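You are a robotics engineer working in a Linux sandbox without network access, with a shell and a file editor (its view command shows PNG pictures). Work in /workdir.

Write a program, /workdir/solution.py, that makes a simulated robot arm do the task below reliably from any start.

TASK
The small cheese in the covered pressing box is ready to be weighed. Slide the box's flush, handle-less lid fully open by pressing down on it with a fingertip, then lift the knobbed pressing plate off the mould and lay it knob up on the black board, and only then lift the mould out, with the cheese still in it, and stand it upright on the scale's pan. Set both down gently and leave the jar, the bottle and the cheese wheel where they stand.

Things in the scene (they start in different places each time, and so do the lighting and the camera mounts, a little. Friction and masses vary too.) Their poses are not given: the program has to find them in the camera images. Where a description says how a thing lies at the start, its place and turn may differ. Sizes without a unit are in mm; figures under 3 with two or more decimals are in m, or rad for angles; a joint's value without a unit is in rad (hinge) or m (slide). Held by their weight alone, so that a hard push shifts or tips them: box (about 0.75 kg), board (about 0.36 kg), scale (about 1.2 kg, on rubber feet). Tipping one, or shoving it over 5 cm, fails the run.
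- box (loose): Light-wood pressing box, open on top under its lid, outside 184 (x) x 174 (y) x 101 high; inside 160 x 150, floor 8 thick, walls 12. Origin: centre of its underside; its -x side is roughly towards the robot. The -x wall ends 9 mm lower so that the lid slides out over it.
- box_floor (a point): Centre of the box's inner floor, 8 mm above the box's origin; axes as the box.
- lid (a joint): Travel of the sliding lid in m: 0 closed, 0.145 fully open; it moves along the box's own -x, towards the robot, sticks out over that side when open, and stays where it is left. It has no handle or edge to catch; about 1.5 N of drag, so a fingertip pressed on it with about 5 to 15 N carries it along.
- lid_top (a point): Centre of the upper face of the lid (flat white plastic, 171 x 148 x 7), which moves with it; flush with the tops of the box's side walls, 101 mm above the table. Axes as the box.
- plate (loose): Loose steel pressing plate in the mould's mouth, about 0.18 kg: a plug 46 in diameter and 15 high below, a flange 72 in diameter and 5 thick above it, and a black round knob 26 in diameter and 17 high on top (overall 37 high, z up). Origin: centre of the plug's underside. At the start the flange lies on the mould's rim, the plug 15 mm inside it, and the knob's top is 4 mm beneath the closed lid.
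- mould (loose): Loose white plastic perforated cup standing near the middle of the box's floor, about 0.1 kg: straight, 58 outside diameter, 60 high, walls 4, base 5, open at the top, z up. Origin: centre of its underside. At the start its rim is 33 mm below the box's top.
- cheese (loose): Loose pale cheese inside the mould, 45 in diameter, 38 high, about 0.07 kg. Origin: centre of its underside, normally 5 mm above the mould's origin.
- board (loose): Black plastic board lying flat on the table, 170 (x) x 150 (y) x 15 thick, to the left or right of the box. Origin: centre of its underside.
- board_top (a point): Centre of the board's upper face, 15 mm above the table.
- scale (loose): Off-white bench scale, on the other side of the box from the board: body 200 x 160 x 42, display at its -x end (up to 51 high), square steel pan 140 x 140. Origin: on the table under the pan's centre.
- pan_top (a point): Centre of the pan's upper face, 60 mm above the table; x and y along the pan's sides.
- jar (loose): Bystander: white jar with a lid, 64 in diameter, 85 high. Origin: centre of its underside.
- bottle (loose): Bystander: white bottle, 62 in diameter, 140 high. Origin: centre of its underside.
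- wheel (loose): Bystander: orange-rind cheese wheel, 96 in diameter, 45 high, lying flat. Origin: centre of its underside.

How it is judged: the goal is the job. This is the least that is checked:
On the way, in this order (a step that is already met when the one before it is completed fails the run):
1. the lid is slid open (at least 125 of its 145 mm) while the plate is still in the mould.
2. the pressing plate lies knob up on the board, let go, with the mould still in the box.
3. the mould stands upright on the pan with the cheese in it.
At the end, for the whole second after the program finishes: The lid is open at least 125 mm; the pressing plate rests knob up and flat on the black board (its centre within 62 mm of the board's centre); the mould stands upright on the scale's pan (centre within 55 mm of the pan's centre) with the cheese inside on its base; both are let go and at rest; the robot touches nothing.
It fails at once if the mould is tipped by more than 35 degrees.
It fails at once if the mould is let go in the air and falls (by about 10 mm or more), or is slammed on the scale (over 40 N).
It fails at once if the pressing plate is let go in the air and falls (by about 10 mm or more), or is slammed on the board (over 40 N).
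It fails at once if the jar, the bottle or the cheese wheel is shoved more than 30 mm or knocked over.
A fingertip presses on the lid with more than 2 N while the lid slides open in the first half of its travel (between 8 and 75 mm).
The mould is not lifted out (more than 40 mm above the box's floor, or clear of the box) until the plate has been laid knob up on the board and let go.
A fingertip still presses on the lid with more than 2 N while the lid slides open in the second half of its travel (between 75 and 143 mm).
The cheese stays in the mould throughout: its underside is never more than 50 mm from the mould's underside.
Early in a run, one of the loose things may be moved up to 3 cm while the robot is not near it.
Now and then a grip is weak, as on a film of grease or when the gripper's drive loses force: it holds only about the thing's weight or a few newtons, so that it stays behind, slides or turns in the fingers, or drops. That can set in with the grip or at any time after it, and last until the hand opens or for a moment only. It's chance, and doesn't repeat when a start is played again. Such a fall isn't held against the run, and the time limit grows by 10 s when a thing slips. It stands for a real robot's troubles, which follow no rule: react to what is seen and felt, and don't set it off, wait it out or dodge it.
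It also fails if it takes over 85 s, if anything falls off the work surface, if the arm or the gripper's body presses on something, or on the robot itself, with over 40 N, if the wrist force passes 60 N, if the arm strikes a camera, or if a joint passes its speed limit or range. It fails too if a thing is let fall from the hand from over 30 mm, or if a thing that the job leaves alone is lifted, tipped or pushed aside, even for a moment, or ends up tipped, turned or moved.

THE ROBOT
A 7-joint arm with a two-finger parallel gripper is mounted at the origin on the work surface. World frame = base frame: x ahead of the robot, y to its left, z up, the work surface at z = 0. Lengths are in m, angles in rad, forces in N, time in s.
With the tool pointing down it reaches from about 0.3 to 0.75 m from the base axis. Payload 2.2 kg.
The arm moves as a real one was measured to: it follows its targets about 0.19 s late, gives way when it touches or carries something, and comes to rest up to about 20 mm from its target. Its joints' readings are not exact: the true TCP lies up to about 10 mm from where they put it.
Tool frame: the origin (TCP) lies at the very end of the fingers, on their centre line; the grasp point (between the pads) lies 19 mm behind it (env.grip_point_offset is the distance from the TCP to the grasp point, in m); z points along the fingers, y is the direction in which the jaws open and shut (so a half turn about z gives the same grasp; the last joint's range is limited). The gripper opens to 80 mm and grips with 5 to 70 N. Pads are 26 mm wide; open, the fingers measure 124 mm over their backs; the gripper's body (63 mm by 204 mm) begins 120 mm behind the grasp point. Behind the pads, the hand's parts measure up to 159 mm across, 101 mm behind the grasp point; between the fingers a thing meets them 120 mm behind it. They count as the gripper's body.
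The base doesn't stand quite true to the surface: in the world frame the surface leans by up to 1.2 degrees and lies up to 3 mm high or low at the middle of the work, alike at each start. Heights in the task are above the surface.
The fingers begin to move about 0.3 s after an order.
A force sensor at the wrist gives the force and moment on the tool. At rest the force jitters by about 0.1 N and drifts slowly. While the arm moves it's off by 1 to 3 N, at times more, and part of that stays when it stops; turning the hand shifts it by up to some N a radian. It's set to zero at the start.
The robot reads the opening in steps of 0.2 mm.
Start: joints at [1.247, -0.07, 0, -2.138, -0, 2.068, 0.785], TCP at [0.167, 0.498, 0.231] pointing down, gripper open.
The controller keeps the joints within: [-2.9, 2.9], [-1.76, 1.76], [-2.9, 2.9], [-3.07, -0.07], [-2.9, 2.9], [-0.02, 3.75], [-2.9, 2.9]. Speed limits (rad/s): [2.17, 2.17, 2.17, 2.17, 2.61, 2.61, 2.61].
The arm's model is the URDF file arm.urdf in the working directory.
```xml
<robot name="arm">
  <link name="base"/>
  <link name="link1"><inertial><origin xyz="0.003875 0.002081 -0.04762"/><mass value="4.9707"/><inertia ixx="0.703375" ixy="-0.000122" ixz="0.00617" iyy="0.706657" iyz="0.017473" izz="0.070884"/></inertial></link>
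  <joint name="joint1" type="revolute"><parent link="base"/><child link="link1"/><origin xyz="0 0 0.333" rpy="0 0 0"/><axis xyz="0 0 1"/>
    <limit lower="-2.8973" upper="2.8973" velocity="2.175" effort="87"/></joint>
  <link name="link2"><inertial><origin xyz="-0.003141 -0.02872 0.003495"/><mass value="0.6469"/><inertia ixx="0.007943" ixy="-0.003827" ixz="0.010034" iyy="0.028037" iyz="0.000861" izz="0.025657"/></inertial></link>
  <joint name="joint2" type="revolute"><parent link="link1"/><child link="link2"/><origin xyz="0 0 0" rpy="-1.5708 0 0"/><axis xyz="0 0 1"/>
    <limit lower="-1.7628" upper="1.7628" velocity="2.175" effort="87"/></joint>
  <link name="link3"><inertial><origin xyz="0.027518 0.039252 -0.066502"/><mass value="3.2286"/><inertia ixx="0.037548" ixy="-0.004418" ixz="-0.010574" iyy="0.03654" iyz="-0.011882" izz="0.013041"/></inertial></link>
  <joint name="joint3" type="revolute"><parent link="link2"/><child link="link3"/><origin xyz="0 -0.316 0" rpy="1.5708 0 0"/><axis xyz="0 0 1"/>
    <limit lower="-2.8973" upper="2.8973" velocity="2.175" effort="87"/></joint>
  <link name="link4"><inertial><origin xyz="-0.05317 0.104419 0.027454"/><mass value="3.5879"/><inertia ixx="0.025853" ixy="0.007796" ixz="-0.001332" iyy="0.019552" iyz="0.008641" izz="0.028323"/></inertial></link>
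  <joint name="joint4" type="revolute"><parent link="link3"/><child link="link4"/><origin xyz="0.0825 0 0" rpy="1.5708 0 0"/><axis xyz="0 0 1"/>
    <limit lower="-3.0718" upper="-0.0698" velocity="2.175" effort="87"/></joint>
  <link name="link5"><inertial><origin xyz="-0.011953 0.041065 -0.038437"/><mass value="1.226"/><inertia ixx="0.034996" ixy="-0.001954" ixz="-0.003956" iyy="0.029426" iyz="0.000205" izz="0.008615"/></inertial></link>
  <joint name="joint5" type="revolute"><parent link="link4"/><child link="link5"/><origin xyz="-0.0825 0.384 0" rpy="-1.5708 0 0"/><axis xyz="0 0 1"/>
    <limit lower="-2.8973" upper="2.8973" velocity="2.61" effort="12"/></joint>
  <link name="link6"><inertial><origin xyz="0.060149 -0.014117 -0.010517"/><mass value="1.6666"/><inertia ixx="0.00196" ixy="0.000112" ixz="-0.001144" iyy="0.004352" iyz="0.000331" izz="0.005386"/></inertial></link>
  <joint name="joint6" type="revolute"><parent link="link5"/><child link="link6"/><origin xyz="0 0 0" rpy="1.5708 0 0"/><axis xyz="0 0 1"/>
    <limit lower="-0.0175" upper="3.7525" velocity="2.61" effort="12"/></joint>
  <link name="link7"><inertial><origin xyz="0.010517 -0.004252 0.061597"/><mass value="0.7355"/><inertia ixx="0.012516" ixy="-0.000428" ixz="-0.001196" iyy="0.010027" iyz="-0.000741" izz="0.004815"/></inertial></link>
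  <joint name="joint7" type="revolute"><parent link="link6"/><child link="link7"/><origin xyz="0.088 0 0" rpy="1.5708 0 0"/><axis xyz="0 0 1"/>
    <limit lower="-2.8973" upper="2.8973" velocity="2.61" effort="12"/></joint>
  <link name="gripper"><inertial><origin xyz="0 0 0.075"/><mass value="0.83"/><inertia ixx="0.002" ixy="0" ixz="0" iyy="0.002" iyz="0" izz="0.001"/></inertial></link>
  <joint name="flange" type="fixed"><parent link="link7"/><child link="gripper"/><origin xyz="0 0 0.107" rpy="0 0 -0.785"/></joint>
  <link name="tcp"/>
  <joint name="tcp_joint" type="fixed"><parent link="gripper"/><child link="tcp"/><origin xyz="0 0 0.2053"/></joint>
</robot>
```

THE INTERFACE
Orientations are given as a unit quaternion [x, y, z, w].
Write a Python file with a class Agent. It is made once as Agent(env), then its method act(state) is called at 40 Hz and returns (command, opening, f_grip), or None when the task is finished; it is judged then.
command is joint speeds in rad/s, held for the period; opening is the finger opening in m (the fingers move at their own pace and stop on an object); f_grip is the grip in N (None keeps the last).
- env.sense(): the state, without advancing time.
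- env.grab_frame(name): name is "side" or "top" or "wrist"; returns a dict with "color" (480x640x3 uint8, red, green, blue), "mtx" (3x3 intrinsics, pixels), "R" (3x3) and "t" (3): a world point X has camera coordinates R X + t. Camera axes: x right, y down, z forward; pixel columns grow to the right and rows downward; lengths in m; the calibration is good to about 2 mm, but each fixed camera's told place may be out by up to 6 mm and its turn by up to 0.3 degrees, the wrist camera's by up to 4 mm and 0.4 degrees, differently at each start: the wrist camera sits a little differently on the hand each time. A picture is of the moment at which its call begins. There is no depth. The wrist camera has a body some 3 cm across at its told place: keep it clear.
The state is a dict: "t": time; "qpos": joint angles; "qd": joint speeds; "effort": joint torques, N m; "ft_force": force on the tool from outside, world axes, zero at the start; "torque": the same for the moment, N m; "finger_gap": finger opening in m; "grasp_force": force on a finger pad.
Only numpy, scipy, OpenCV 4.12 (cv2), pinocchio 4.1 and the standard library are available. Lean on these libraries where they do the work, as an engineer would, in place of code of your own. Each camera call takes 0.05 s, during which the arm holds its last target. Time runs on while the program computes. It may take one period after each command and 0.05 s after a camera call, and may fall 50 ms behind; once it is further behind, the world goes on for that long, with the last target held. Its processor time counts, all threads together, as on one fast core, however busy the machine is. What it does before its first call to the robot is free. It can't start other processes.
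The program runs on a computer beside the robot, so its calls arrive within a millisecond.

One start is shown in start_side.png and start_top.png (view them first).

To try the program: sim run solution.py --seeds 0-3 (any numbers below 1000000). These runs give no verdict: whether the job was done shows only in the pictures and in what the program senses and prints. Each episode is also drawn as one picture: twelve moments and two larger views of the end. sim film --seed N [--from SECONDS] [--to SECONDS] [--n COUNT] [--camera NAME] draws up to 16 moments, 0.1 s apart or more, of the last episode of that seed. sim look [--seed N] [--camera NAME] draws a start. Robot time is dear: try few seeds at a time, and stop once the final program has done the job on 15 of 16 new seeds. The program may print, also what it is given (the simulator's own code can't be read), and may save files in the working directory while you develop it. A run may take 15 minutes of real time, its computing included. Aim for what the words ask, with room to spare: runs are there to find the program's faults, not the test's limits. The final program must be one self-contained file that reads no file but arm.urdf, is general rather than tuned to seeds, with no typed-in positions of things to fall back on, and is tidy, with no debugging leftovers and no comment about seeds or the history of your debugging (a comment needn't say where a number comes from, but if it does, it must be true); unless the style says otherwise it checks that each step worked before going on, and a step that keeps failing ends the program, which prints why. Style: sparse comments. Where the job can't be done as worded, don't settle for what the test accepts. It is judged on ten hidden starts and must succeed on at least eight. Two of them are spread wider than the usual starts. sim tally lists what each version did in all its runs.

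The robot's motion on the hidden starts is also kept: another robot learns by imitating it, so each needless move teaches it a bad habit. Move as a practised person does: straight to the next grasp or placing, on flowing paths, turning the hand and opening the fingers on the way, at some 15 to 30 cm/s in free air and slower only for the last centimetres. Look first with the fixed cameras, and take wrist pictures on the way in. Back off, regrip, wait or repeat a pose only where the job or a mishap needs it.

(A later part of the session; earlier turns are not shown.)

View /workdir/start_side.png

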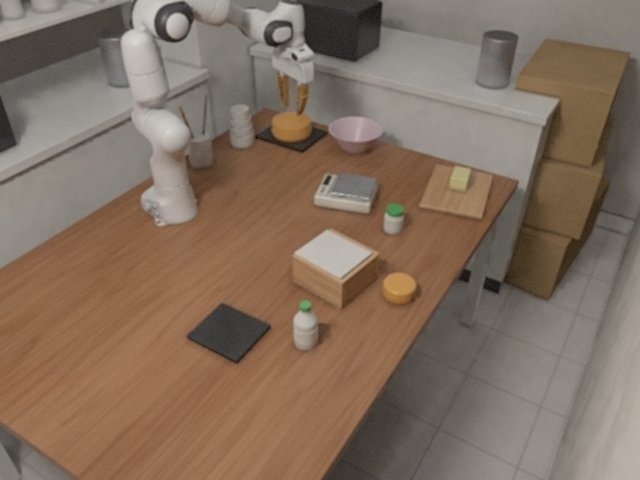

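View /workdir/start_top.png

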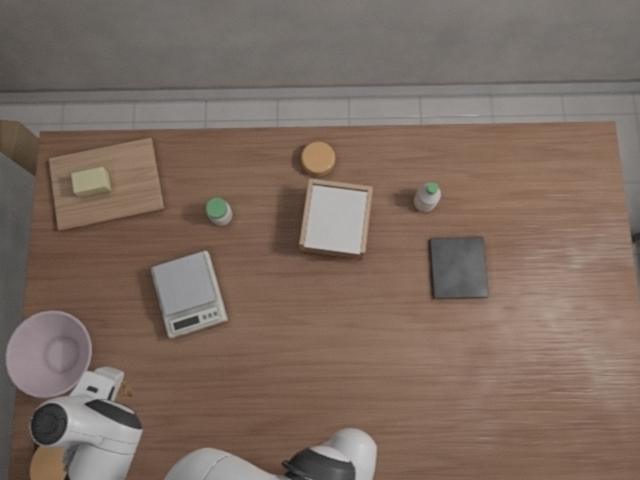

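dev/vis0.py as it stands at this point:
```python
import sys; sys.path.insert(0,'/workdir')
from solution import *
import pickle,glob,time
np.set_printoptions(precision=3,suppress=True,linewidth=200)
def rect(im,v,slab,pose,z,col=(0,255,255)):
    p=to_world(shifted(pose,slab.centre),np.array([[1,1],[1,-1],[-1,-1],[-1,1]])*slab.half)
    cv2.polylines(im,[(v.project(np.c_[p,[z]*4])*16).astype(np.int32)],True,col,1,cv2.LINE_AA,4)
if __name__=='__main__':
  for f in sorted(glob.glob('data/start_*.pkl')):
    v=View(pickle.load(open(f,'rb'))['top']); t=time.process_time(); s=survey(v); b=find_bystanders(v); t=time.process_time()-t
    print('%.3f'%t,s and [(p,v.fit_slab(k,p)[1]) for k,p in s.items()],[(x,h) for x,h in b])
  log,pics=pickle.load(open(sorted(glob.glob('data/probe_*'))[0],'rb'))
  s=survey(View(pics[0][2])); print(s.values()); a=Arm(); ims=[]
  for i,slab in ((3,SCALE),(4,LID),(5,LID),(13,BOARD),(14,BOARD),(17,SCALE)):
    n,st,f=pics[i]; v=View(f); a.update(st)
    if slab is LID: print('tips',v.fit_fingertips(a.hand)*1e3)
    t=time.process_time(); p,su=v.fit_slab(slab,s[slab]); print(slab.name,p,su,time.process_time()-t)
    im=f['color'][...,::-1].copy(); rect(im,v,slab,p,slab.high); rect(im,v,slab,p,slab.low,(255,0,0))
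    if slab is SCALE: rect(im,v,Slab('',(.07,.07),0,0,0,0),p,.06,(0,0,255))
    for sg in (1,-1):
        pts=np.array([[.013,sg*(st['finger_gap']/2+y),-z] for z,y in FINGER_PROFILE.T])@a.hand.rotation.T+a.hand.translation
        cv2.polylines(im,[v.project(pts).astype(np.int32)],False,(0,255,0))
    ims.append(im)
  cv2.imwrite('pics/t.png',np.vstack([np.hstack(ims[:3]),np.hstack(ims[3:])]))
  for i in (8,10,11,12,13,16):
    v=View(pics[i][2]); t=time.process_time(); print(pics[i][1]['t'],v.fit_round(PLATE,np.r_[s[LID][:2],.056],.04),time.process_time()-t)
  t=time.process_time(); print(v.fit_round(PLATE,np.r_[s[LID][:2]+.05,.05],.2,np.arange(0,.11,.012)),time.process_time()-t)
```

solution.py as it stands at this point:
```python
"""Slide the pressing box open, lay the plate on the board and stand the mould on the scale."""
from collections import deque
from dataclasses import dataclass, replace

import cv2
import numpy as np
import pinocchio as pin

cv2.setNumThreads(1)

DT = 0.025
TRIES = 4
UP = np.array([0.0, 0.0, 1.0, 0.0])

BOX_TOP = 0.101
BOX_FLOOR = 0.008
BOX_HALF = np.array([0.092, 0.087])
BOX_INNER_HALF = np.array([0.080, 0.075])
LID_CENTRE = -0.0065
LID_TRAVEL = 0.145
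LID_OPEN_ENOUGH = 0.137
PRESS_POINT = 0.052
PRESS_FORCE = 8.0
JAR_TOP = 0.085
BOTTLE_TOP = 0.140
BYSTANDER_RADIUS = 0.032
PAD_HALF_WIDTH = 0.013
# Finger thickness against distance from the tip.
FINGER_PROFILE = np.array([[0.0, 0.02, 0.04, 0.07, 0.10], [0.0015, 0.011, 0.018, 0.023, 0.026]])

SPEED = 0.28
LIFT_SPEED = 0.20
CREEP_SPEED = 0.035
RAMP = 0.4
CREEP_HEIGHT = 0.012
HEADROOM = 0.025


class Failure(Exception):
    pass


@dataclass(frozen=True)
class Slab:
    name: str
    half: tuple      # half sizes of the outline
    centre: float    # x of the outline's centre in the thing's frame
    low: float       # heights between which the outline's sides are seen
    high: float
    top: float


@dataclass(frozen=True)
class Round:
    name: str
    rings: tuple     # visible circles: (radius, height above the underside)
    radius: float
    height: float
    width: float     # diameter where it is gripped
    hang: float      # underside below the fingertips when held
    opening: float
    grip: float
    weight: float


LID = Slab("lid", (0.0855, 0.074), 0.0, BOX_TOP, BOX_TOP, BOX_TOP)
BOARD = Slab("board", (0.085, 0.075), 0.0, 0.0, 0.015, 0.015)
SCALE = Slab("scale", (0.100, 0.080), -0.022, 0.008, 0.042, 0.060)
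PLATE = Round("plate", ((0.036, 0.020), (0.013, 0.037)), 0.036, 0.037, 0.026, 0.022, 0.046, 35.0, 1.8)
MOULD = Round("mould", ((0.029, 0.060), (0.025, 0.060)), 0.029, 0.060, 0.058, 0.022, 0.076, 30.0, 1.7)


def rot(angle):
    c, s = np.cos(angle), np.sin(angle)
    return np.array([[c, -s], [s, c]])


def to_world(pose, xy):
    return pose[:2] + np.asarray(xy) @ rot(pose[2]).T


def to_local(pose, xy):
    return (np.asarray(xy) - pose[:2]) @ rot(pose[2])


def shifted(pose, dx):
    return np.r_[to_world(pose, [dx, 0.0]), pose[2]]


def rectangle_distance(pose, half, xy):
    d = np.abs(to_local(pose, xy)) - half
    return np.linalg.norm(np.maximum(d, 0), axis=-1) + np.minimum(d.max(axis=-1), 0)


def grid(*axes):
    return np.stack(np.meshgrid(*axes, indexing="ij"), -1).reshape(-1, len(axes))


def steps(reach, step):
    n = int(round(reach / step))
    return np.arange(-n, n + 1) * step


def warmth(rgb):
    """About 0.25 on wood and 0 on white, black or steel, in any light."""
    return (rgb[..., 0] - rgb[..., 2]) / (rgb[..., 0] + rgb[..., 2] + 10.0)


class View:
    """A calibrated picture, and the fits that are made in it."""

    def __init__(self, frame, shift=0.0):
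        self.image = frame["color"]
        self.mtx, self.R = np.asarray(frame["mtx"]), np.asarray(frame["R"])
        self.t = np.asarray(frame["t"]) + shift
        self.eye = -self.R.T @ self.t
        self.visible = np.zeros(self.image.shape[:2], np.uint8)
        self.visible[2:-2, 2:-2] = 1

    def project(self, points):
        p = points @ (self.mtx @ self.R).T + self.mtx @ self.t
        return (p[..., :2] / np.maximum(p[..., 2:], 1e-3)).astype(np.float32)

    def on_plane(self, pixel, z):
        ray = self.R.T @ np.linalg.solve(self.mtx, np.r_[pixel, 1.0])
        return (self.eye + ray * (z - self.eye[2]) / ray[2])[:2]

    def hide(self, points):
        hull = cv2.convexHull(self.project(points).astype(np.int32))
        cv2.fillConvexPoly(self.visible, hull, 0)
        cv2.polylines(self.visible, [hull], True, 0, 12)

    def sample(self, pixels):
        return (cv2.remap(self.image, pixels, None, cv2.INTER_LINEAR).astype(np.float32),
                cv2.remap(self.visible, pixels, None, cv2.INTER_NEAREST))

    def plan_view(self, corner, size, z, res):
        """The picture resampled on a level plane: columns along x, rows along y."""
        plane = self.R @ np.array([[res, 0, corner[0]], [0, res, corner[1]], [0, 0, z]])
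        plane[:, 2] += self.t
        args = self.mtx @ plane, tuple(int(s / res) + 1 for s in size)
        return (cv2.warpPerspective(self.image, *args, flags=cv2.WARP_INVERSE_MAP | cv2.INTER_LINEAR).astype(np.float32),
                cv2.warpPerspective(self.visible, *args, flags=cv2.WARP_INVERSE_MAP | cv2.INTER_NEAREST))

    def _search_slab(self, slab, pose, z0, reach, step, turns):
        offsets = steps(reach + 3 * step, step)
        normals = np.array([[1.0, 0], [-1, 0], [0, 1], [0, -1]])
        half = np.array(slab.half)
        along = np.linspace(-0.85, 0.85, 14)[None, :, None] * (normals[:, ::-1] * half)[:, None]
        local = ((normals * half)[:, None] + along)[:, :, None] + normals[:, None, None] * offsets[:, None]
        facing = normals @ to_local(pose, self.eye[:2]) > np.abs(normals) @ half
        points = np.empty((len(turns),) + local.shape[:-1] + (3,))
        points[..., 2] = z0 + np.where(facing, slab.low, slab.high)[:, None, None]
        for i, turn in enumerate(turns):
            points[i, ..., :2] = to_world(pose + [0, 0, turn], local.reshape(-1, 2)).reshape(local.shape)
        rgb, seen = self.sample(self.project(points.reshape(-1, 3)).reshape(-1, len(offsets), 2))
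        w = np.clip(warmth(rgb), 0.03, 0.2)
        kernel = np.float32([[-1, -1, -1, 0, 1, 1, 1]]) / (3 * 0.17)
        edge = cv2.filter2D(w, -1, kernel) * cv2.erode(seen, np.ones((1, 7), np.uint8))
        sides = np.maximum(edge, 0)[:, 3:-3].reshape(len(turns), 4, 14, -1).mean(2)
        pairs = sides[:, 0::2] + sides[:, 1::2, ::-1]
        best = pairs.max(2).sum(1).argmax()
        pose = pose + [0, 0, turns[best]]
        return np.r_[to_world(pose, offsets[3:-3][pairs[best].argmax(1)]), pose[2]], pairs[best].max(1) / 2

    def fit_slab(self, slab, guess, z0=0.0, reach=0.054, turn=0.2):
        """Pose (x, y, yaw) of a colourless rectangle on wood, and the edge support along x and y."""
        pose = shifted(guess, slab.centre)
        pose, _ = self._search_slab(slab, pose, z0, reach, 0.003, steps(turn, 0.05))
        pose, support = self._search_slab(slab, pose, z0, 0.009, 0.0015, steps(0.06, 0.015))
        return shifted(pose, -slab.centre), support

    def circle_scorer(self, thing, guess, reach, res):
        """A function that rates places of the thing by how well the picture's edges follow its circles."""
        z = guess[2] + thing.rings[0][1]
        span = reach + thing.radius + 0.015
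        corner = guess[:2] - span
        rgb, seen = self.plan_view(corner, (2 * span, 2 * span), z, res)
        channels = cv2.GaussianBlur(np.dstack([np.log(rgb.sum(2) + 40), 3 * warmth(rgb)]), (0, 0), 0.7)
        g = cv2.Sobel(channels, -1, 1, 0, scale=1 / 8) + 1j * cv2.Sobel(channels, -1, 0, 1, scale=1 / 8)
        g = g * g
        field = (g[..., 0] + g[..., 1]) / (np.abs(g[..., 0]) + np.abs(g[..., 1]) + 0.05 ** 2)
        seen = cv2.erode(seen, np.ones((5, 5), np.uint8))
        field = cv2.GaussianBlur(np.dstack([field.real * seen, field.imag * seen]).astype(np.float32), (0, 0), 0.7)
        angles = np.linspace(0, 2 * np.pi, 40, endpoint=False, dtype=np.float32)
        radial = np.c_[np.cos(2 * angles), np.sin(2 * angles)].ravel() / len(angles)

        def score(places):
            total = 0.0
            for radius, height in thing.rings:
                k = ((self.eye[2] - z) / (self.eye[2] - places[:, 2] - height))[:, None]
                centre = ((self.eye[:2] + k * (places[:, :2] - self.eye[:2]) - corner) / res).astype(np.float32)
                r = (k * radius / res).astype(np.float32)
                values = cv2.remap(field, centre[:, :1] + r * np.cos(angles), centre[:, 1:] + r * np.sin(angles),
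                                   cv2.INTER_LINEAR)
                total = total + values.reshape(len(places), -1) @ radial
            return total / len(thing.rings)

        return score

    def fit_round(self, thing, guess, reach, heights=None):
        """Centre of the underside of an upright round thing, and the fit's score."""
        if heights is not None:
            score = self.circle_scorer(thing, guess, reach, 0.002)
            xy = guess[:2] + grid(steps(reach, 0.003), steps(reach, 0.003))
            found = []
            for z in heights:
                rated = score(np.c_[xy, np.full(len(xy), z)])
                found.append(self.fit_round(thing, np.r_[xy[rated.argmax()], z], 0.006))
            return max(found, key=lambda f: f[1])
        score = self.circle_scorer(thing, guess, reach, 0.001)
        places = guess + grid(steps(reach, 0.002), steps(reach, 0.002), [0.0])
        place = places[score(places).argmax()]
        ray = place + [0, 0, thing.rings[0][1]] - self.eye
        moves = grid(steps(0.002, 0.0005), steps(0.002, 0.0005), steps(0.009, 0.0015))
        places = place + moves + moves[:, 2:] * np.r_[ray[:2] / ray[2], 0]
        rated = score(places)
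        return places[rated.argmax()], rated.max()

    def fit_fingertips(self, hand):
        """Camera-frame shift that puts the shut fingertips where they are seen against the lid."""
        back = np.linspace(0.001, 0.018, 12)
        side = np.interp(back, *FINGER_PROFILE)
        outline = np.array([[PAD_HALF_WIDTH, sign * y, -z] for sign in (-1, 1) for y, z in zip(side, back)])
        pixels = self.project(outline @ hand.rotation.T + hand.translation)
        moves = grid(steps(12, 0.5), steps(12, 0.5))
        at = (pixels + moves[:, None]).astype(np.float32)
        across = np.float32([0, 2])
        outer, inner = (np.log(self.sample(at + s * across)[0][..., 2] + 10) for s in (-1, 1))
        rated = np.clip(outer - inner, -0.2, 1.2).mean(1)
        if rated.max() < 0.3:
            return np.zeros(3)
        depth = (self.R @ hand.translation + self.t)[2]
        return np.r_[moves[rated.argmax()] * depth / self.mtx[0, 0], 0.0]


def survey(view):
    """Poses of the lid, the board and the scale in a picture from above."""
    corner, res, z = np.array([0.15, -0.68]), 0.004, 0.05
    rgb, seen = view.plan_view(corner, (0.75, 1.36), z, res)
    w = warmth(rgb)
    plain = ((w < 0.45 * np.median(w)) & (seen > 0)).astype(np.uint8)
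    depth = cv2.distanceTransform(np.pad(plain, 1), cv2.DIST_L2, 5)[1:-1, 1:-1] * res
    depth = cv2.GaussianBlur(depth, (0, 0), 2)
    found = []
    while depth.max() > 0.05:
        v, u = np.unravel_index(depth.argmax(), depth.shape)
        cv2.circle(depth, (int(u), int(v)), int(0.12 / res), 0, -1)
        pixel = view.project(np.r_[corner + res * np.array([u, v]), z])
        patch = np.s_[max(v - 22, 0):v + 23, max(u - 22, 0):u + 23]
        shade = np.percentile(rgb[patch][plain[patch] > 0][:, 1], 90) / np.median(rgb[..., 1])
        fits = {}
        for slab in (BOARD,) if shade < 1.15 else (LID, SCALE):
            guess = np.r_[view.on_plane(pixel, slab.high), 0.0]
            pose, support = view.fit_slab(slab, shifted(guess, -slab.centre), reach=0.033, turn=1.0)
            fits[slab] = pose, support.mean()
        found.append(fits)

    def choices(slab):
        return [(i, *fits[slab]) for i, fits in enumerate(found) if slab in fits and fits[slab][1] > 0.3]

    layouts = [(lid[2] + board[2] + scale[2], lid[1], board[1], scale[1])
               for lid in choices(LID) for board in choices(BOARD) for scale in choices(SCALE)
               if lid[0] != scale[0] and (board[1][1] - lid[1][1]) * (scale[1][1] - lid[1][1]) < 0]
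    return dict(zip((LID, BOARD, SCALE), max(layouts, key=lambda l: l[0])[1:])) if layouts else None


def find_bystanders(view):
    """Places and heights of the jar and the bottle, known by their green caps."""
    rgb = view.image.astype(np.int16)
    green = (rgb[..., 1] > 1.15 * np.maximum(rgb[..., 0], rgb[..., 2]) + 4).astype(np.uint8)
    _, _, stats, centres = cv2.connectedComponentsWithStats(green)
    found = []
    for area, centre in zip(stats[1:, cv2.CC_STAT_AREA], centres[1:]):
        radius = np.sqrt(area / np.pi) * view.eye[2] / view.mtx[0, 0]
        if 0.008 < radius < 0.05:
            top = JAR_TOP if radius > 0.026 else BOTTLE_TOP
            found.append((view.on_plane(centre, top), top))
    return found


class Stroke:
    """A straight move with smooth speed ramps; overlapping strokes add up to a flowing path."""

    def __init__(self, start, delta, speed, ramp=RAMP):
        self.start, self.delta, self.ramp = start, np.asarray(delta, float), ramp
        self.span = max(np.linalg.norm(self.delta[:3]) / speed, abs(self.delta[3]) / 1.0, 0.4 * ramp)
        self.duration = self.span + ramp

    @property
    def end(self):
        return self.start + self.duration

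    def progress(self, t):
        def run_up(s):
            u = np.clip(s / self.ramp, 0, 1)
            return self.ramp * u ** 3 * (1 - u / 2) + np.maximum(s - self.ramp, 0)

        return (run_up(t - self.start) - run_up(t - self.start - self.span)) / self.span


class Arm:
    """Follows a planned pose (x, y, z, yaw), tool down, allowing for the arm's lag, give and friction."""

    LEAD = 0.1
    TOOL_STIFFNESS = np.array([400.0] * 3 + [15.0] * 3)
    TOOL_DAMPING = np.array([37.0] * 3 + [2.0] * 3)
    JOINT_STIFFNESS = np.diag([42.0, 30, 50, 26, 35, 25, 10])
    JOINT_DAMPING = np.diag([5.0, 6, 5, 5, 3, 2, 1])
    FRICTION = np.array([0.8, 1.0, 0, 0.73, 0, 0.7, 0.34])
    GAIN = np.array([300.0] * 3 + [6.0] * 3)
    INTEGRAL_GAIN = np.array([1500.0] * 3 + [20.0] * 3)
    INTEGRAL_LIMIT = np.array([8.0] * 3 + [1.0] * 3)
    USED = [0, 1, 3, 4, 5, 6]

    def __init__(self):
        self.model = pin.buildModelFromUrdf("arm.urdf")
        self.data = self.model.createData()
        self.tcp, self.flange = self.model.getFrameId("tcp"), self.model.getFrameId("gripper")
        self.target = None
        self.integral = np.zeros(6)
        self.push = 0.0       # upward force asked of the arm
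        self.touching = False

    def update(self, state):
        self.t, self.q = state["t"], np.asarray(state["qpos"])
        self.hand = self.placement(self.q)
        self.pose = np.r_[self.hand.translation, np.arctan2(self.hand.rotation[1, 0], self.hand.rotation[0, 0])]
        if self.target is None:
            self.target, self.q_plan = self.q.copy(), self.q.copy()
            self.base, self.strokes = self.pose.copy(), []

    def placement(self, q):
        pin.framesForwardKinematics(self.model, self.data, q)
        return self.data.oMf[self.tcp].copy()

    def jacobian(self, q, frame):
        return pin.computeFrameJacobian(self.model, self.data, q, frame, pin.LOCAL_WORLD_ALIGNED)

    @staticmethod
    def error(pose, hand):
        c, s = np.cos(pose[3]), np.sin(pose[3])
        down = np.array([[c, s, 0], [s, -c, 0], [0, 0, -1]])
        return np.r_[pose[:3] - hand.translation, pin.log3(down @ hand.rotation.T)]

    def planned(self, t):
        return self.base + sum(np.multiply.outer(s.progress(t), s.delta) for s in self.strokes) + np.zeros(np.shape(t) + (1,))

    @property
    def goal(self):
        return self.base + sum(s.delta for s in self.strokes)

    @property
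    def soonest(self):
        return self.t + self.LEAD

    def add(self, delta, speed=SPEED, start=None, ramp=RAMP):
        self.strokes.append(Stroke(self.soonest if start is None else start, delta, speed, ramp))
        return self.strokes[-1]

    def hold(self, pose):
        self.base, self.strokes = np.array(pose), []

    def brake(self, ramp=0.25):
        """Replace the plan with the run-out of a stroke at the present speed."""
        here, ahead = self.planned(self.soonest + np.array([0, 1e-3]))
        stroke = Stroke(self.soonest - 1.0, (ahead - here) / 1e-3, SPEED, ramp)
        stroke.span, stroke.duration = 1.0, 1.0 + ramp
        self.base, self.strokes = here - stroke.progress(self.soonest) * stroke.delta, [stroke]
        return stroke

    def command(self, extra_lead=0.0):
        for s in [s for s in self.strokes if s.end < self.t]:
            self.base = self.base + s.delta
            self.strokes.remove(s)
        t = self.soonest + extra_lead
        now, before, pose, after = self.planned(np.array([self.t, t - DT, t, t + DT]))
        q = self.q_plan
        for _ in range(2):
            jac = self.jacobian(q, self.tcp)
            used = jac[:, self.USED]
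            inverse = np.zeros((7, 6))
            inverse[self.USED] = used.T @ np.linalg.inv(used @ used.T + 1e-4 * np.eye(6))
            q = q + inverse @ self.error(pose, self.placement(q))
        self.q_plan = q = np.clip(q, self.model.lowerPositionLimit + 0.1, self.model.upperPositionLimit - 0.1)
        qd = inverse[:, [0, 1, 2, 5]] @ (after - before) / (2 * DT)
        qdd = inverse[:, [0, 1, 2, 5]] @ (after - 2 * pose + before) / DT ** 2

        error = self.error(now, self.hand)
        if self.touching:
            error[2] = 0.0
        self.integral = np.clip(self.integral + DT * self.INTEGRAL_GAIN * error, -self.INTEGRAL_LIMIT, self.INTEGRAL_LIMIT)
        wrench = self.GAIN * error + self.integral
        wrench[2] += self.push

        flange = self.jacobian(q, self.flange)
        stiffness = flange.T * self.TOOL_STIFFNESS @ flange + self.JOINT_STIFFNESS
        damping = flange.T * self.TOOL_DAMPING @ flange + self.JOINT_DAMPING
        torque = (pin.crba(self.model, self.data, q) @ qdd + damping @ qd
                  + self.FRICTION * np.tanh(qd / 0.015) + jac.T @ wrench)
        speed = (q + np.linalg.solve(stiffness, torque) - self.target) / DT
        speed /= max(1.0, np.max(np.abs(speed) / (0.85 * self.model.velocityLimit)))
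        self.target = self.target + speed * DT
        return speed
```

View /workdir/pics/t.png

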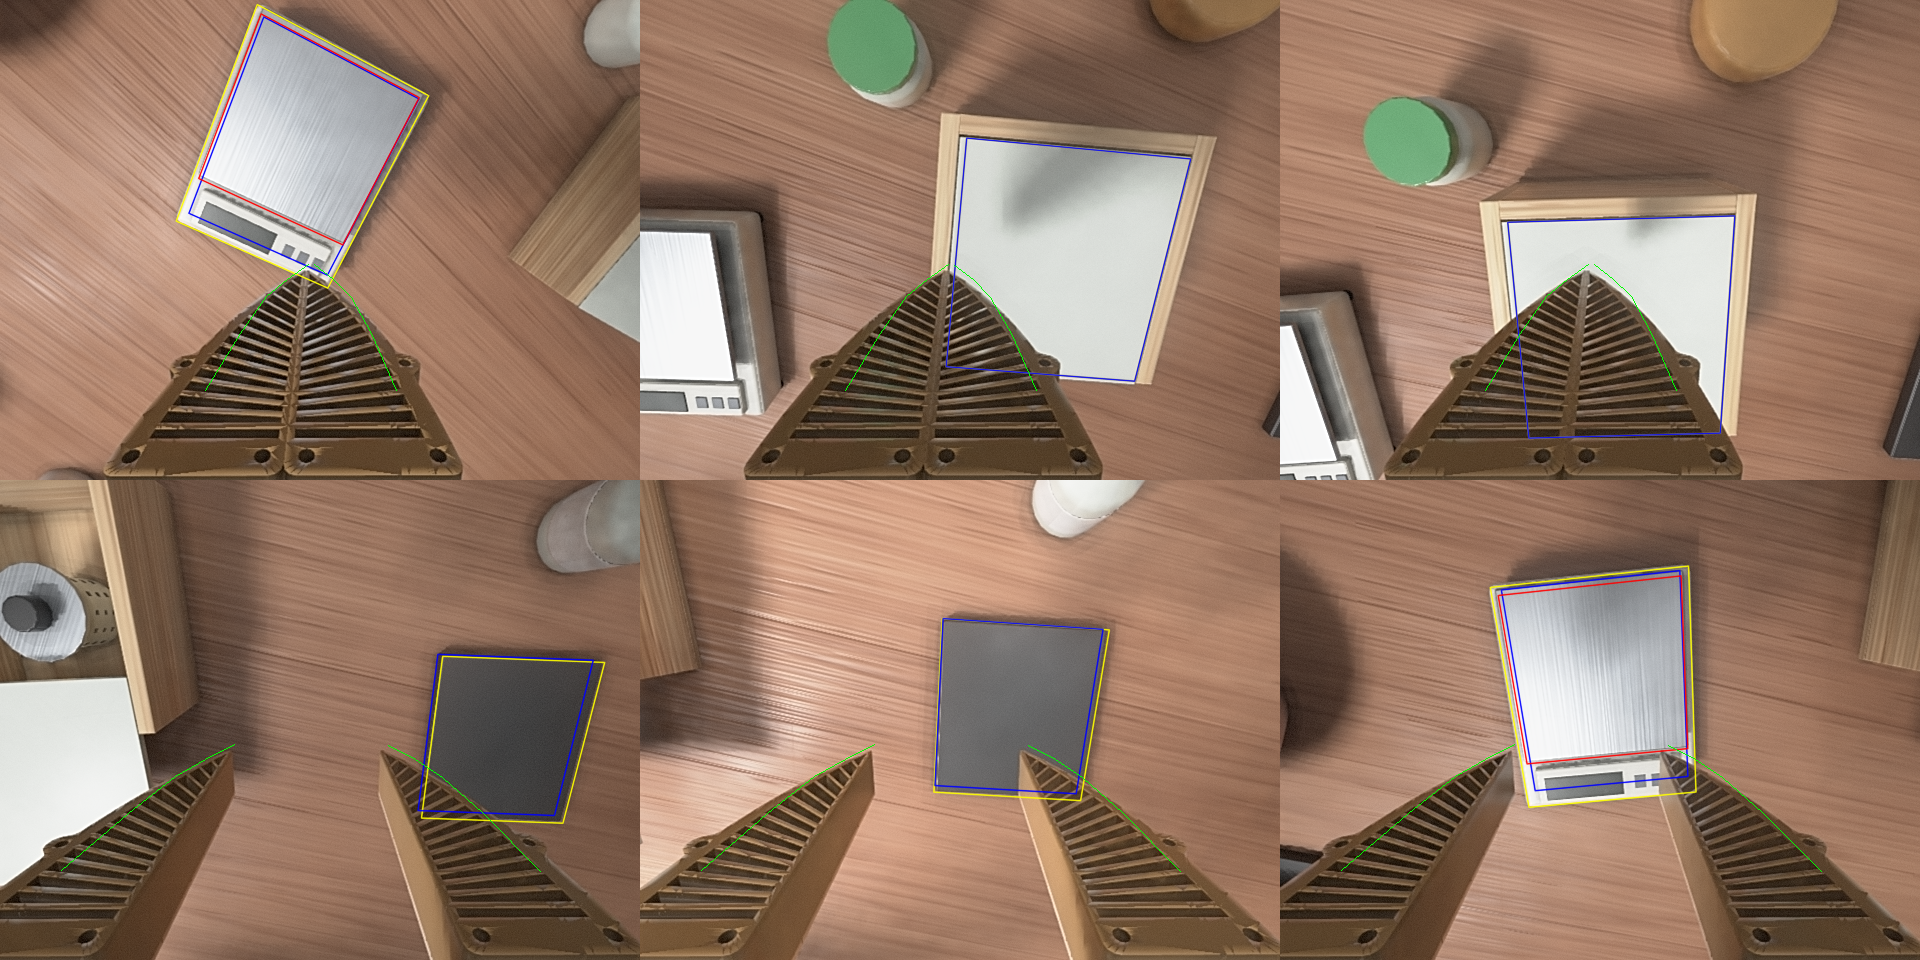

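```bash
cd /workdir; python3 - <<'E'
s=open('solution.py').read()
def rep(a,b):
    global s
    assert s.count(a)==1,a
    s=s.replace(a,b)
rep("steps(turn, 0.05)","steps(turn, 0.08)")
rep("reach=0.054, turn=0.2)","reach=0.054, turn=0.24)")
rep("radius > 0.026","radius > 0.021")
rep("[300.0] * 3 + [6.0] * 3","[220.0] * 3 + [4.0] * 3")
rep("[1500.0] * 3 + [20.0] * 3","[1400.0] * 3 + [18.0] * 3")
rep('''class Failure(Exception):
    pass
''','''class Failure(Exception):
    """The job can't go on."""


class Mishap(Exception):
    """This try at a step went wrong; another may work."""
''')
a=s.index("    def fit_round"); b=s.index("        score = self.circle_scorer(thing, guess, reach, 0.001)")
s=s[:a]+'''    def fit_round(self, thing, guess, reach):
        """Centre of the underside of an upright round thing at about the guessed height, and the fit's score."""
'''+s[b:]
rep('''    def fit_fingertips''','''    def search_round(self, thing, xy, reach, z0):
        """As fit_round, for a thing that may stand on anything from the table to the lid."""
        score = self.circle_scorer(thing, np.r_[xy, z0 + 0.05], reach + 0.05, 0.0025)
        spots = xy + grid(steps(reach, 0.004), steps(reach, 0.004))
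        found = []
        for z in z0 + np.array([0.005, 0.03, 0.055, 0.08, 0.1]):
            rated = score(np.c_[spots, np.full(len(spots), z)])
            place, _ = self.fit_round(thing, np.r_[spots[rated.argmax()], z], 0.008)
            found.append(self.fit_round(thing, place, 0.004))
        return max(found, key=lambda f: f[1])

    def fit_fingertips''')
a=s.index("        shade = np.percentile"); b=s.index("def find_bystanders")
s=s[:a]+'''        found.append((pixel, np.percentile(rgb[patch][plain[patch] > 0][:, 1], 90)))

    @cache
    def fit(slab, i):
        guess = np.r_[view.on_plane(found[i][0], slab.high), 0.0]
        pose, support = view.fit_slab(slab, shifted(guess, -slab.centre), reach=0.033, turn=0.96)
        return pose, support.mean()

    best, layout = 0.0, None
    for lid, board, scale in permutations(range(len(found)), 3):
        y_lid, y_board, y_scale = (view.on_plane(found[i][0], z)[1] for i in (lid, board, scale))
        if (y_board - y_lid) * (y_scale - y_lid) < 0 and found[board][1] < min(found[lid][1], found[scale][1]):
            poses, supports = zip(fit(LID, lid), fit(BOARD, board), fit(SCALE, scale))
            if min(supports) > MIN_SUPPORT and sum(supports) > best:
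                best, layout = sum(supports), dict(zip((LID, BOARD, SCALE), poses))
    return layout


'''+s[b:]
rep("from dataclasses import dataclass, replace\n","from dataclasses import dataclass\nfrom functools import cache\nfrom itertools import permutations\n")
rep("HEADROOM = 0.025\n","HEADROOM = 0.025\n\nMIN_SUPPORT = 0.14\nMIN_SCORE = 0.3\n")
s+='''

def funnel_delay(vertical, across, headroom, straight, slack):
    """How long a sideways stroke must wait for a rising one (or, in reverse, end before a sinking one)."""
    t = np.arange(0, vertical.duration, 0.02)
    height = vertical.progress(vertical.start + t) * abs(vertical.delta[2])
    allowed = np.where(height >= headroom, np.inf, np.clip(0.001 + 0.7 * (height - straight), 0.001, slack))
    length = np.linalg.norm(across.delta * [1, 1, 0, 0.06])
    return next((d for d in t if np.all(across.progress(across.start + t - d) * length <= allowed)), vertical.duration)


class Agent:
    """The steps are generators that yield once for each control period."""

    def __init__(self, env):
        self.env, self.arm = env, Arm()
        self.opening, self.grip = 0.08, PLATE.grip
        self.forces = deque(maxlen=40)
        self.camera_shift = np.zeros(3)
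        self.z0 = 0.0           # height of the table as the arm reads it
        self.lid_travel = 0.0
        self.slabs, self.places, self.bystanders = {}, {}, []
        self.held, self.in_hand = None, None
        self.script = self.job()

    def act(self, state):
        self.observe(state)
        self.forces.append(self.force)
        try:
            extra_lead = next(self.script) or 0.0
        except StopIteration:
            return None
        except Failure as why:
            print(f"Stopped: {why}")
            return None
        return self.arm.command(extra_lead), self.opening, self.grip

    def observe(self, state):
        self.arm.update(state)
        self.t, self.gap = state["t"], state["finger_gap"]
        self.force, self.squeeze = state["ft_force"][2], state["grasp_force"]

    def job(self):
        yield from self.retry("finding the box, the board and the scale", self.look_over)
        yield from self.retry("opening the lid", self.open_lid)
        self.places[PLATE] = np.r_[self.box[:2], self.z0 + BOX_FLOOR + MOULD.height - 0.015]
        self.locate(PLATE, self.view, 0.05)
        self.places[MOULD] = np.r_[self.places[PLATE][:2], self.z0 + BOX_FLOOR]
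        yield from self.retry("laying the plate on the board", self.transfer, PLATE, BOARD)
        yield from self.retry("standing the mould on the scale", self.transfer, MOULD, SCALE)
        yield from self.wait_for(self.arm.add(0.09 * UP, LIFT_SPEED).end)
        print("Done.")

    def retry(self, name, step, *args):
        for attempt in range(TRIES):
            try:
                return (yield from step(*args, again=attempt > 0))
            except Mishap as why:
                print(f"{self.t:.1f} s, {name}: {why}")
        raise Failure(f"{name} went wrong {TRIES} times")

    # Waiting and looking

    def tick(self):
        yield
        if self.held and self.gap < self.held.width - 0.007:
            raise Mishap("it slipped out of the fingers")

    def wait_for(self, t):
        while self.t < t:
            yield from self.tick()

    def wait_within(self, distance):
        while np.linalg.norm((self.arm.goal - self.arm.planned(self.t))[:2]) > distance:
            yield from self.tick()

    def look(self, camera="wrist"):
        yield DT  # the target stands still during the picture, so it is set a little ahead first
        self.seen_from, gap = self.arm.hand, self.gap
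        self.view = view = View(self.env.grab_frame(camera), self.camera_shift if camera == "wrist" else 0.0)
        self.observe(self.env.sense())
        if camera == "wrist":
            for side in (-1, 1):
                finger = [[x, side * (gap / 2 + y), -z] for z, thick in FINGER_PROFILE.T
                          for x in (-0.015, 0.015) for y in (0, 1.4 * thick)]
                finger += [[x, side * (gap / 2 + y), -0.13] for x in (-0.015, 0.015) for y in (0, 0.04)]
                view.hide(finger @ self.seen_from.rotation.T + self.seen_from.translation)
        return view

    def look_over(self, again):
        view = yield from self.look("top")
        self.slabs, self.bystanders = survey(view), find_bystanders(view)
        if not self.slabs:
            raise Mishap("they are not all to be seen")
        self.box = shifted(self.slabs[LID], -LID_CENTRE)
        yield

    def track(self, slab, view, **search):
        pose, support = view.fit_slab(slab, self.slabs[slab], self.z0, **search)
        if support.min() > MIN_SUPPORT:
            self.slabs[slab] = pose
        return support.min() > MIN_SUPPORT

    def locate(self, thing, view, reach):
        place, score = view.fit_round(thing, self.places[thing], reach)
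        if score > MIN_SCORE:
            self.places[thing][:2] = place[:2]
        return score > MIN_SCORE

    # Paths

    def room(self, xy, z):
        """Level distance from points at height z to the nearest thing that stands higher."""
        z = z - self.z0
        distances = [np.linalg.norm(xy - at, axis=-1) - BYSTANDER_RADIUS for at, top in self.bystanders if top > z]
        if z < BOX_TOP:
            distances.append(np.maximum(rectangle_distance(self.box, BOX_HALF, xy),
                                        -rectangle_distance(self.box, BOX_INNER_HALF, xy)))
            distances.append(rectangle_distance(self.slabs[LID], LID.half, xy))
        if z < SCALE.high:
            distances.append(rectangle_distance(shifted(self.slabs[SCALE], SCALE.centre), SCALE.half, xy))
        return np.min(distances + [np.ones(np.shape(xy)[:-1])], axis=0)

    def travel(self, goal, hang=0.0, leave=0.0, enter=0.0):
        """Plan one arc over whatever is in the way; its first and last stretches are upright."""
        arm, start, t0 = self.arm, self.arm.goal, self.arm.soonest
        radius = max(self.opening / 2 + 0.022, self.held.radius if self.held else 0.0)
        line = np.linspace(start[:2], goal[:2], 30)
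        tall = self.room(line, self.z0 + BOX_TOP + 0.001).min() < radius + 0.03
        clear = self.z0 + (BOTTLE_TOP if tall else BOX_TOP) + hang + HEADROOM / 2
        across = Stroke(t0, (goal - start) * [1, 1, 0, 1], SPEED)
        nearby = np.linalg.norm(across.delta * [1, 1, 0, 0.06]) < 0.012 and start[2] > goal[2] + enter
        cruise = start[2] if nearby else max(clear + HEADROOM / 2, start[2], goal[2])
        up = Stroke(t0, (cruise - start[2]) * UP, LIFT_SPEED)
        down = Stroke(t0, (goal[2] - cruise) * UP, LIFT_SPEED)

        def delay(vertical, end, straight):
            slack = np.clip(self.room(end[:2], end[2] - hang + 0.002) - radius - 0.01, 0.005, 0.08)
            return funnel_delay(vertical, across, max(clear - end[2], straight), straight, slack)

        if cruise > start[2]:
            across.start += delay(up, start, leave)
        fingers_open = self.t + 10 * (self.opening - self.gap) - 0.1
        down.start = max(across.end + delay(down, goal, enter) - down.duration, fingers_open,
                         up.end - 0.2 if cruise > start[2] else t0)
        arm.strokes += [up, across, down]
        return across, down

    def steer(self, xy, yaw=None):
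        goal = self.arm.goal
        self.arm.add(np.r_[xy - goal[:2], 0.0, 0.0 if yaw is None else yaw - goal[3]], 0.15, ramp=0.3)

    def touch_down(self, start, depth):
        """Creep down from the given time until the wrist feels support; returns the force before contact."""
        arm = self.arm
        creep = arm.add(-depth * UP, CREEP_SPEED, max(start, arm.soonest))
        free = np.median(self.forces)
        while self.t < creep.end:
            yield from self.tick()
            sinking = (arm.planned(self.t) - arm.planned(self.t + DT))[2] / DT
            if min(self.forces[-1], self.forces[-2]) - free < (2.5 if sinking < 2 * CREEP_SPEED else 5.0):
                continue
            rest = arm.goal[2]
            arm.hold(np.r_[arm.planned(self.t)[:2], arm.pose[2] - 0.001, arm.goal[3]])
            arm.push = 0.0
            yield from self.wait_for(self.t + 4.5 * DT)
            if np.mean(list(self.forces)[-3:]) - free > 1.5:
                return free
            creep = arm.add((rest - arm.goal[2]) * UP, CREEP_SPEED)
        raise Mishap("nothing was felt under the hand")

    # The lid

    def press_point(self):
        return to_world(self.slabs[LID], [PRESS_POINT - LID_CENTRE, 0.0])

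    def open_lid(self, again):
        arm, self.opening = self.arm, 0.0
        above = self.z0 + BOX_TOP + 2 * CREEP_HEIGHT
        _, down = self.travel(np.r_[self.press_point(), above, self.slabs[LID][2]], leave=0.008)
        seen = False
        for distance, reach in ((0.17, 0.06), (0.06, 0.045)):
            yield from self.wait_within(distance)
            if self.track(LID, (yield from self.look()), reach=reach):
                self.steer(self.press_point(), self.slabs[LID][2])
                seen = True
        if not seen:
            yield from self.wait_for(arm.brake().end)
            yield from self.look_over(again)
            raise Mishap("the wrist camera doesn't see the lid")
        free = yield from self.touch_down(down.end - RAMP, 0.045)

        self.z0 = arm.pose[2] - BOX_TOP
        wanted = PRESS_FORCE + 3.0 * again
        arm.touching, arm.push = True, -0.7 * wanted
        view = yield from self.look()
        correction = view.fit_fingertips(self.seen_from)
        self.camera_shift = self.camera_shift + correction
        view.move(correction)
        self.track(LID, view, reach=0.012, turn=0.0)
        self.box = shifted(self.slabs[LID], self.lid_travel - LID_CENTRE)

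        length = LID_TRAVEL - self.lid_travel + 0.002
        slide = arm.add(np.r_[rot(self.box[2]) @ [-length, 0], 0, 0], 0.14)
        heights = []
        while self.t < slide.end:
            arm.push = np.clip(arm.push + 3.0 * DT * (self.force - free - wanted), -wanted - 6, 0)
            arm.base[2] += 0.2 * (arm.pose[2] - arm.base[2])
            heights.append((abs(to_local(self.box, arm.pose[:2])[0]), arm.pose[2]))
            yield
        self.z0 = min(heights)[1] - BOX_TOP
        view = yield from self.look()
        arm.touching, arm.push = False, 0.0
        arm.hold(np.r_[arm.pose[:3], arm.goal[3]])
        self.slabs[LID] = shifted(self.box, LID_CENTRE - LID_TRAVEL + 0.04)
        if not self.track(LID, view, reach=0.051, turn=0.0):
            self.slabs[LID] = shifted(self.box, LID_CENTRE - 0.03)
            self.track(LID, view, reach=0.051, turn=0.0)
        self.lid_travel = LID_CENTRE - to_local(self.box, self.slabs[LID][:2])[0]
        if self.lid_travel < LID_OPEN_ENOUGH:
            raise Mishap(f"the lid is only {1000 * self.lid_travel:.0f} mm open")

    # The plate and the mould

    def transfer(self, thing, slab, again):
        if again:
            yield from self.find_again(thing)
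            if self.stands_on(thing, slab):
                return
        yield from self.pick(thing, slab)
        yield from self.carry(thing, slab)
        yield from self.let_go()
        view = yield from self.look()
        if not (self.locate(thing, view, 0.016) and self.stands_on(thing, slab)):
            raise Mishap(f"it isn't seen standing on the {slab.name}")

    def stands_on(self, thing, slab):
        place = self.places[thing]
        return (np.linalg.norm(place[:2] - self.slabs[slab][:2]) < 0.04
                and abs(place[2] - self.z0 - slab.top) < 0.025)

    def jaw_yaw(self, thing):
        """The least turn of the hand that leaves the open fingers room."""
        place = self.places[thing]
        yaws = self.box[2] + steps(1.3, 0.13)
        corners = grid([-PAD_HALF_WIDTH, PAD_HALF_WIDTH], np.array([-1, 1]) * (thing.opening / 2 + 0.022))
        points = np.array([place[:2] + corners @ rot(yaw).T for yaw in yaws])
        room = self.room(points, place[2] + thing.hang)
        if thing is PLATE and place[2] < self.places[MOULD][2] + 0.035:
            room = np.minimum(room, np.linalg.norm(points - self.places[MOULD][:2], axis=-1) - MOULD.radius)
        return yaws[np.argmax(np.minimum(room.min(1), 0.007) - 0.001 * np.abs(yaws - self.arm.goal[3]))]

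    def pick(self, thing, slab):
        arm, place, self.opening, self.grip = self.arm, self.places[thing], thing.opening, thing.grip
        goal = np.r_[place[:2], place[2] + thing.hang, self.jaw_yaw(thing)]
        across, down = self.travel(goal, leave=0.008 if thing is PLATE else 0.02, enter=thing.height - thing.hang + 0.006)
        seen = False
        for distance, reach in ((0.09, 0.04), (0.012, 0.02)):
            if np.linalg.norm(across.delta[:2]) > 1.5 * distance or distance < 0.02:
                yield from self.wait_within(distance)
                if self.locate(thing, (yield from self.look()), reach):
                    self.steer(place[:2])
                    seen = True
        if not seen:
            raise Mishap("it isn't where it was expected")

        free = np.median(self.forces)
        while self.t < down.end + 0.4:
            if min(self.forces[-1], self.forces[-2]) - free > 5.0:
                arm.hold(np.r_[arm.goal[:2], arm.pose[2] + 0.001, arm.goal[3]])
                if arm.pose[2] > goal[2] + 0.008:
                    raise Mishap("the fingers met something on the way down")
                break
            if np.linalg.norm(arm.goal[:3] - arm.pose[:3]) < 0.004:
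                break
            yield
        self.opening = thing.width - 0.015
        deadline = self.t + 1.2
        view = yield from self.look("top")
        self.track(slab, view)
        while self.squeeze < 0.6 * thing.grip and self.t < deadline:
            yield
        if abs(self.gap - thing.width) > 0.006:
            raise Mishap(f"the fingers shut to {1000 * self.gap:.0f} mm")
        self.held, self.in_hand = thing, arm.hand.actInv(place.copy())
        view = yield from self.look()
        self.in_hand = self.in_hand + self.shift_in_hand(view, grid(steps(0.006, 0.0005), steps(0.006, 0.001), [0.0]))

    def shift_in_hand(self, view, shifts):
        """Which of these shifts of the held thing, in the tool frame, fits the picture best."""
        places = (self.in_hand + shifts) @ self.seen_from.rotation.T + self.seen_from.translation
        rated = view.circle_scorer(self.held, places.mean(0), 0.015, 0.001)(places)
        return shifts[rated.argmax()] if rated.max() > 0.1 else np.zeros(3)

    def sag(self, view):
        """Note and return how far the held thing has slid down between the fingers since the last picture."""
        depth = self.held.height - self.in_hand[2]
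        shift = self.shift_in_hand(view, grid([0.0], [0.0], np.arange(0, max(depth, 0.002), 0.001)))
        if shift[2] < 0.004:
            return 0.0
        self.in_hand = self.in_hand + shift
        return shift[2]

    def free_spot(self, slab):
        """The middle of the slab, or the nearest spot to it with room for the hand."""
        offsets = grid(steps(0.02, 0.005), steps(0.02, 0.005))
        spots = self.slabs[slab][:2] + offsets
        room = self.room(spots, self.z0 + slab.top + 0.001)
        return spots[np.argmax(np.minimum(room, 0.07) - 0.3 * np.linalg.norm(offsets, axis=1))]

    def carry(self, thing, slab):
        arm, hang, origin = self.arm, self.in_hand[2], self.places[thing].copy()
        arm.push = thing.weight
        goal = np.r_[self.free_spot(slab), self.z0 + slab.top + hang + 2 * CREEP_HEIGHT, arm.goal[3]]
        across, down = self.travel(goal, hang, leave=0.022)

        for rise in (0.022, 0.065) if thing is MOULD else ():
            while arm.pose[2] - hang < origin[2] + rise and self.t < across.start:
                yield from self.tick()
            self.sag((yield from self.look()))
            if self.in_hand[2] > hang + 0.008 and self.t < across.start + 0.1:
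                yield from self.put_back(origin)
                raise Mishap("it slid in the fingers")

        yield from self.wait_within(0.11)
        for last in (False, True):
            view = yield from self.look()
            arm.add(self.sag(view) * UP, LIFT_SPEED, ramp=0.25)
            rim = [[thing.radius * np.cos(a), thing.radius * np.sin(a), z]
                   for a in np.arange(0, 2 * np.pi, 0.5) for z in (0, -thing.height)]
            view.hide((self.in_hand + rim) @ self.seen_from.rotation.T + self.seen_from.translation)
            if self.track(slab, view, reach=0.021 if last else 0.054):
                self.steer(self.free_spot(slab))
            if not last:
                yield from self.wait_within(0.015)
        yield from self.touch_down(down.end - RAMP, 0.05)

    def put_back(self, origin):
        arm = self.arm
        stop = arm.brake()
        way = np.r_[origin[:2] - (arm.hand.act(self.in_hand) - arm.pose[:3])[:2] - arm.goal[:2],
                    min(origin[2] + self.in_hand[2] + 1.5 * CREEP_HEIGHT - arm.goal[2], 0.0), 0.0]
        down = arm.add(way, 0.1, stop.end - 0.1)
        yield from self.touch_down(down.end - RAMP, 0.06)
        yield from self.let_go()

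    def let_go(self):
        thing, self.held, self.arm.push = self.held, None, 0.0
        self.places[thing] = self.arm.hand.act(self.in_hand)
        self.opening = thing.opening
        deadline = self.t + 1.5
        while self.gap < thing.width + 0.008:
            if self.t > deadline:
                raise Failure("the fingers don't open")
            yield

    def find_again(self, thing):
        """After a mishap: stop, free the fingers and look for the thing, from higher up if need be."""
        arm, last = self.arm, self.arm.pose[:2].copy()
        if self.held and self.gap > thing.width - 0.007:
            raise Failure(f"found no support to set the {thing.name} on")
        self.held, arm.push, self.opening = None, 0.0, thing.opening
        yield from self.wait_for(arm.brake().end)
        while self.gap < thing.width + 0.008:
            yield
        known = self.places[thing]
        lowest = known[2] + thing.height + 0.02 if np.linalg.norm(last - known[:2]) < 0.03 else self.z0 + 0.15
        for z, reach in ((lowest, 0.12), (self.z0 + 0.26, 0.24)):
            yield from self.wait_for(arm.add(max(z - arm.goal[2], 0.0) * UP, LIFT_SPEED).end)
            view = yield from self.look()
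            place, score = view.fit_round(thing, known, 0.02)
            if score < 1.5 * MIN_SCORE:
                place, score = view.search_round(thing, last, reach, self.z0)
                yield
            if score > 1.3 * MIN_SCORE:
                if abs(place[2] - known[2]) < 0.008 and np.linalg.norm(place[:2] - known[:2]) < 0.04:
                    place[2] = known[2]
                self.places[thing] = place
                return
        raise Failure(f"the {thing.name} is nowhere to be seen upright")
'''
rep('''        self.t = np.asarray(frame["t"]) + shift
        self.eye = -self.R.T @ self.t
''','''        self.t = np.asarray(frame["t"])
        self.move(shift)
''')
rep('''    def project(self''','''    def move(self, shift):
        self.t = self.t + shift
        self.eye = -self.R.T @ self.t

    def project(self''')
open('solution.py','w').write(s)
E
cat > dev/hooks.py <<'E'

import pickle as _p, time as _t
_A=Agent
_ev=[]
def _wrap(name):
    f=getattr(View,name)
    def g(self,*a,**k):
        r=f(self,*a,**k); _ev.append((_cur[0].t,name,getattr(a[0],'name',''),r)); return r
    setattr(View,name,g)
for _n in ('fit_slab','fit_round','fit_fingertips'): _wrap(_n)
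_cur=[None]
class Agent(_A):
    def __init__(s,env):
        super().__init__(env); s.log=[]; s.pics=[]; _cur[0]=s
    def look(s,camera='wrist'):
        v=yield from super().look(camera)
        s.pics.append((s.t,camera,dict(color=v.image,mtx=v.mtx,R=v.R,t=v.t),v.visible,s.seen_from.homogeneous,s.gap))
        return v
    def shift_in_hand(s,view,shifts):
        r=super().shift_in_hand(view,shifts); _ev.append((s.t,'in_hand',s.held.name,(s.in_hand,r))); return r
    def act(s,st):
        r=super().act(st)
        s.log.append(dict(st,p=s.arm.planned(s.t),x=s.arm.pose,push=s.arm.push,integ=s.arm.integral,t2=s.t,v=None if r is None else r[0],op=s.opening))
        if r is None or (len(s.log)%200==0 and False):
            n=_t.time_ns()%10**12
            _p.dump((s.log,s.pics,_ev),open('data/run_%d.pkl'%n,'wb'))
            print('log',n,'z0 %.4f lid %.4f'%(s.z0,s.lid_travel),'shift',np.round(s.camera_shift*1e3,1),'off',[np.round(1e3*(s.places[a][:2]-s.slabs[b][:2])) for a,b in ((PLATE,BOARD),(MOULD,SCALE)) if a in s.places])
        return r
E
cat > dev/go.sh <<'E'
cd /workdir; cat solution.py dev/hooks.py $2 > dev/logged.py; sim run dev/logged.py --seeds $1
E
cat > dev/show.py <<'E'
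import pickle,glob,numpy as np,cv2,sys,os
np.set_printoptions(precision=1,suppress=True,linewidth=200)
f='data/run_%s.pkl'%sys.argv[1] if sys.argv[1]!='last' else max(glob.glob('data/run_*'),key=os.path.getmtime)
log,pics,ev=pickle.load(open(f,'rb'))
k=int(sys.argv[2]) if len(sys.argv)>2 else 0
a,b=(float(sys.argv[3]),float(sys.argv[4])) if len(sys.argv)>3 else (0,99)
if k:
  for l in log[::k]:
    if a<=l['t']<=b: print('%.3f'%l['t'],l['p'][:3]*1e3,(l['x']-l['p'])*1e3,l['ft_force'],'gap %.1f sq %.1f push %.1f'%(l['finger_gap']*1e3,l['grasp_force'],l['push']),l['integ'][:3])
for t,n,w,r in ev:
    if a<=t<=b: print('%.2f'%t,n,w,*([np.array(x)*1e3 for x in r] if isinstance(r,tuple) else [r*1e3]))
ims=[]
for t,c,fr,vis,h,g in pics:
    im=fr['color'][...,::-1].copy(); im[vis==0]//=2
    ims.append(cv2.putText(cv2.resize(im,(480,360),interpolation=cv2.INTER_AREA),'%.1f'%t,(5,20),0,.7,(0,255,255),2))
while len(ims)%4: ims.append(ims[0]*0)
cv2.imwrite('pics/t.png',np.vstack([np.hstack(ims[i:i+4]) for i in range(0,len(ims),4)]))
E
python3 dev/vis0.py 2>&1 | cut -c1-330 | head -13; sh dev/go.sh 1 && python3 dev/show.py last 4
```

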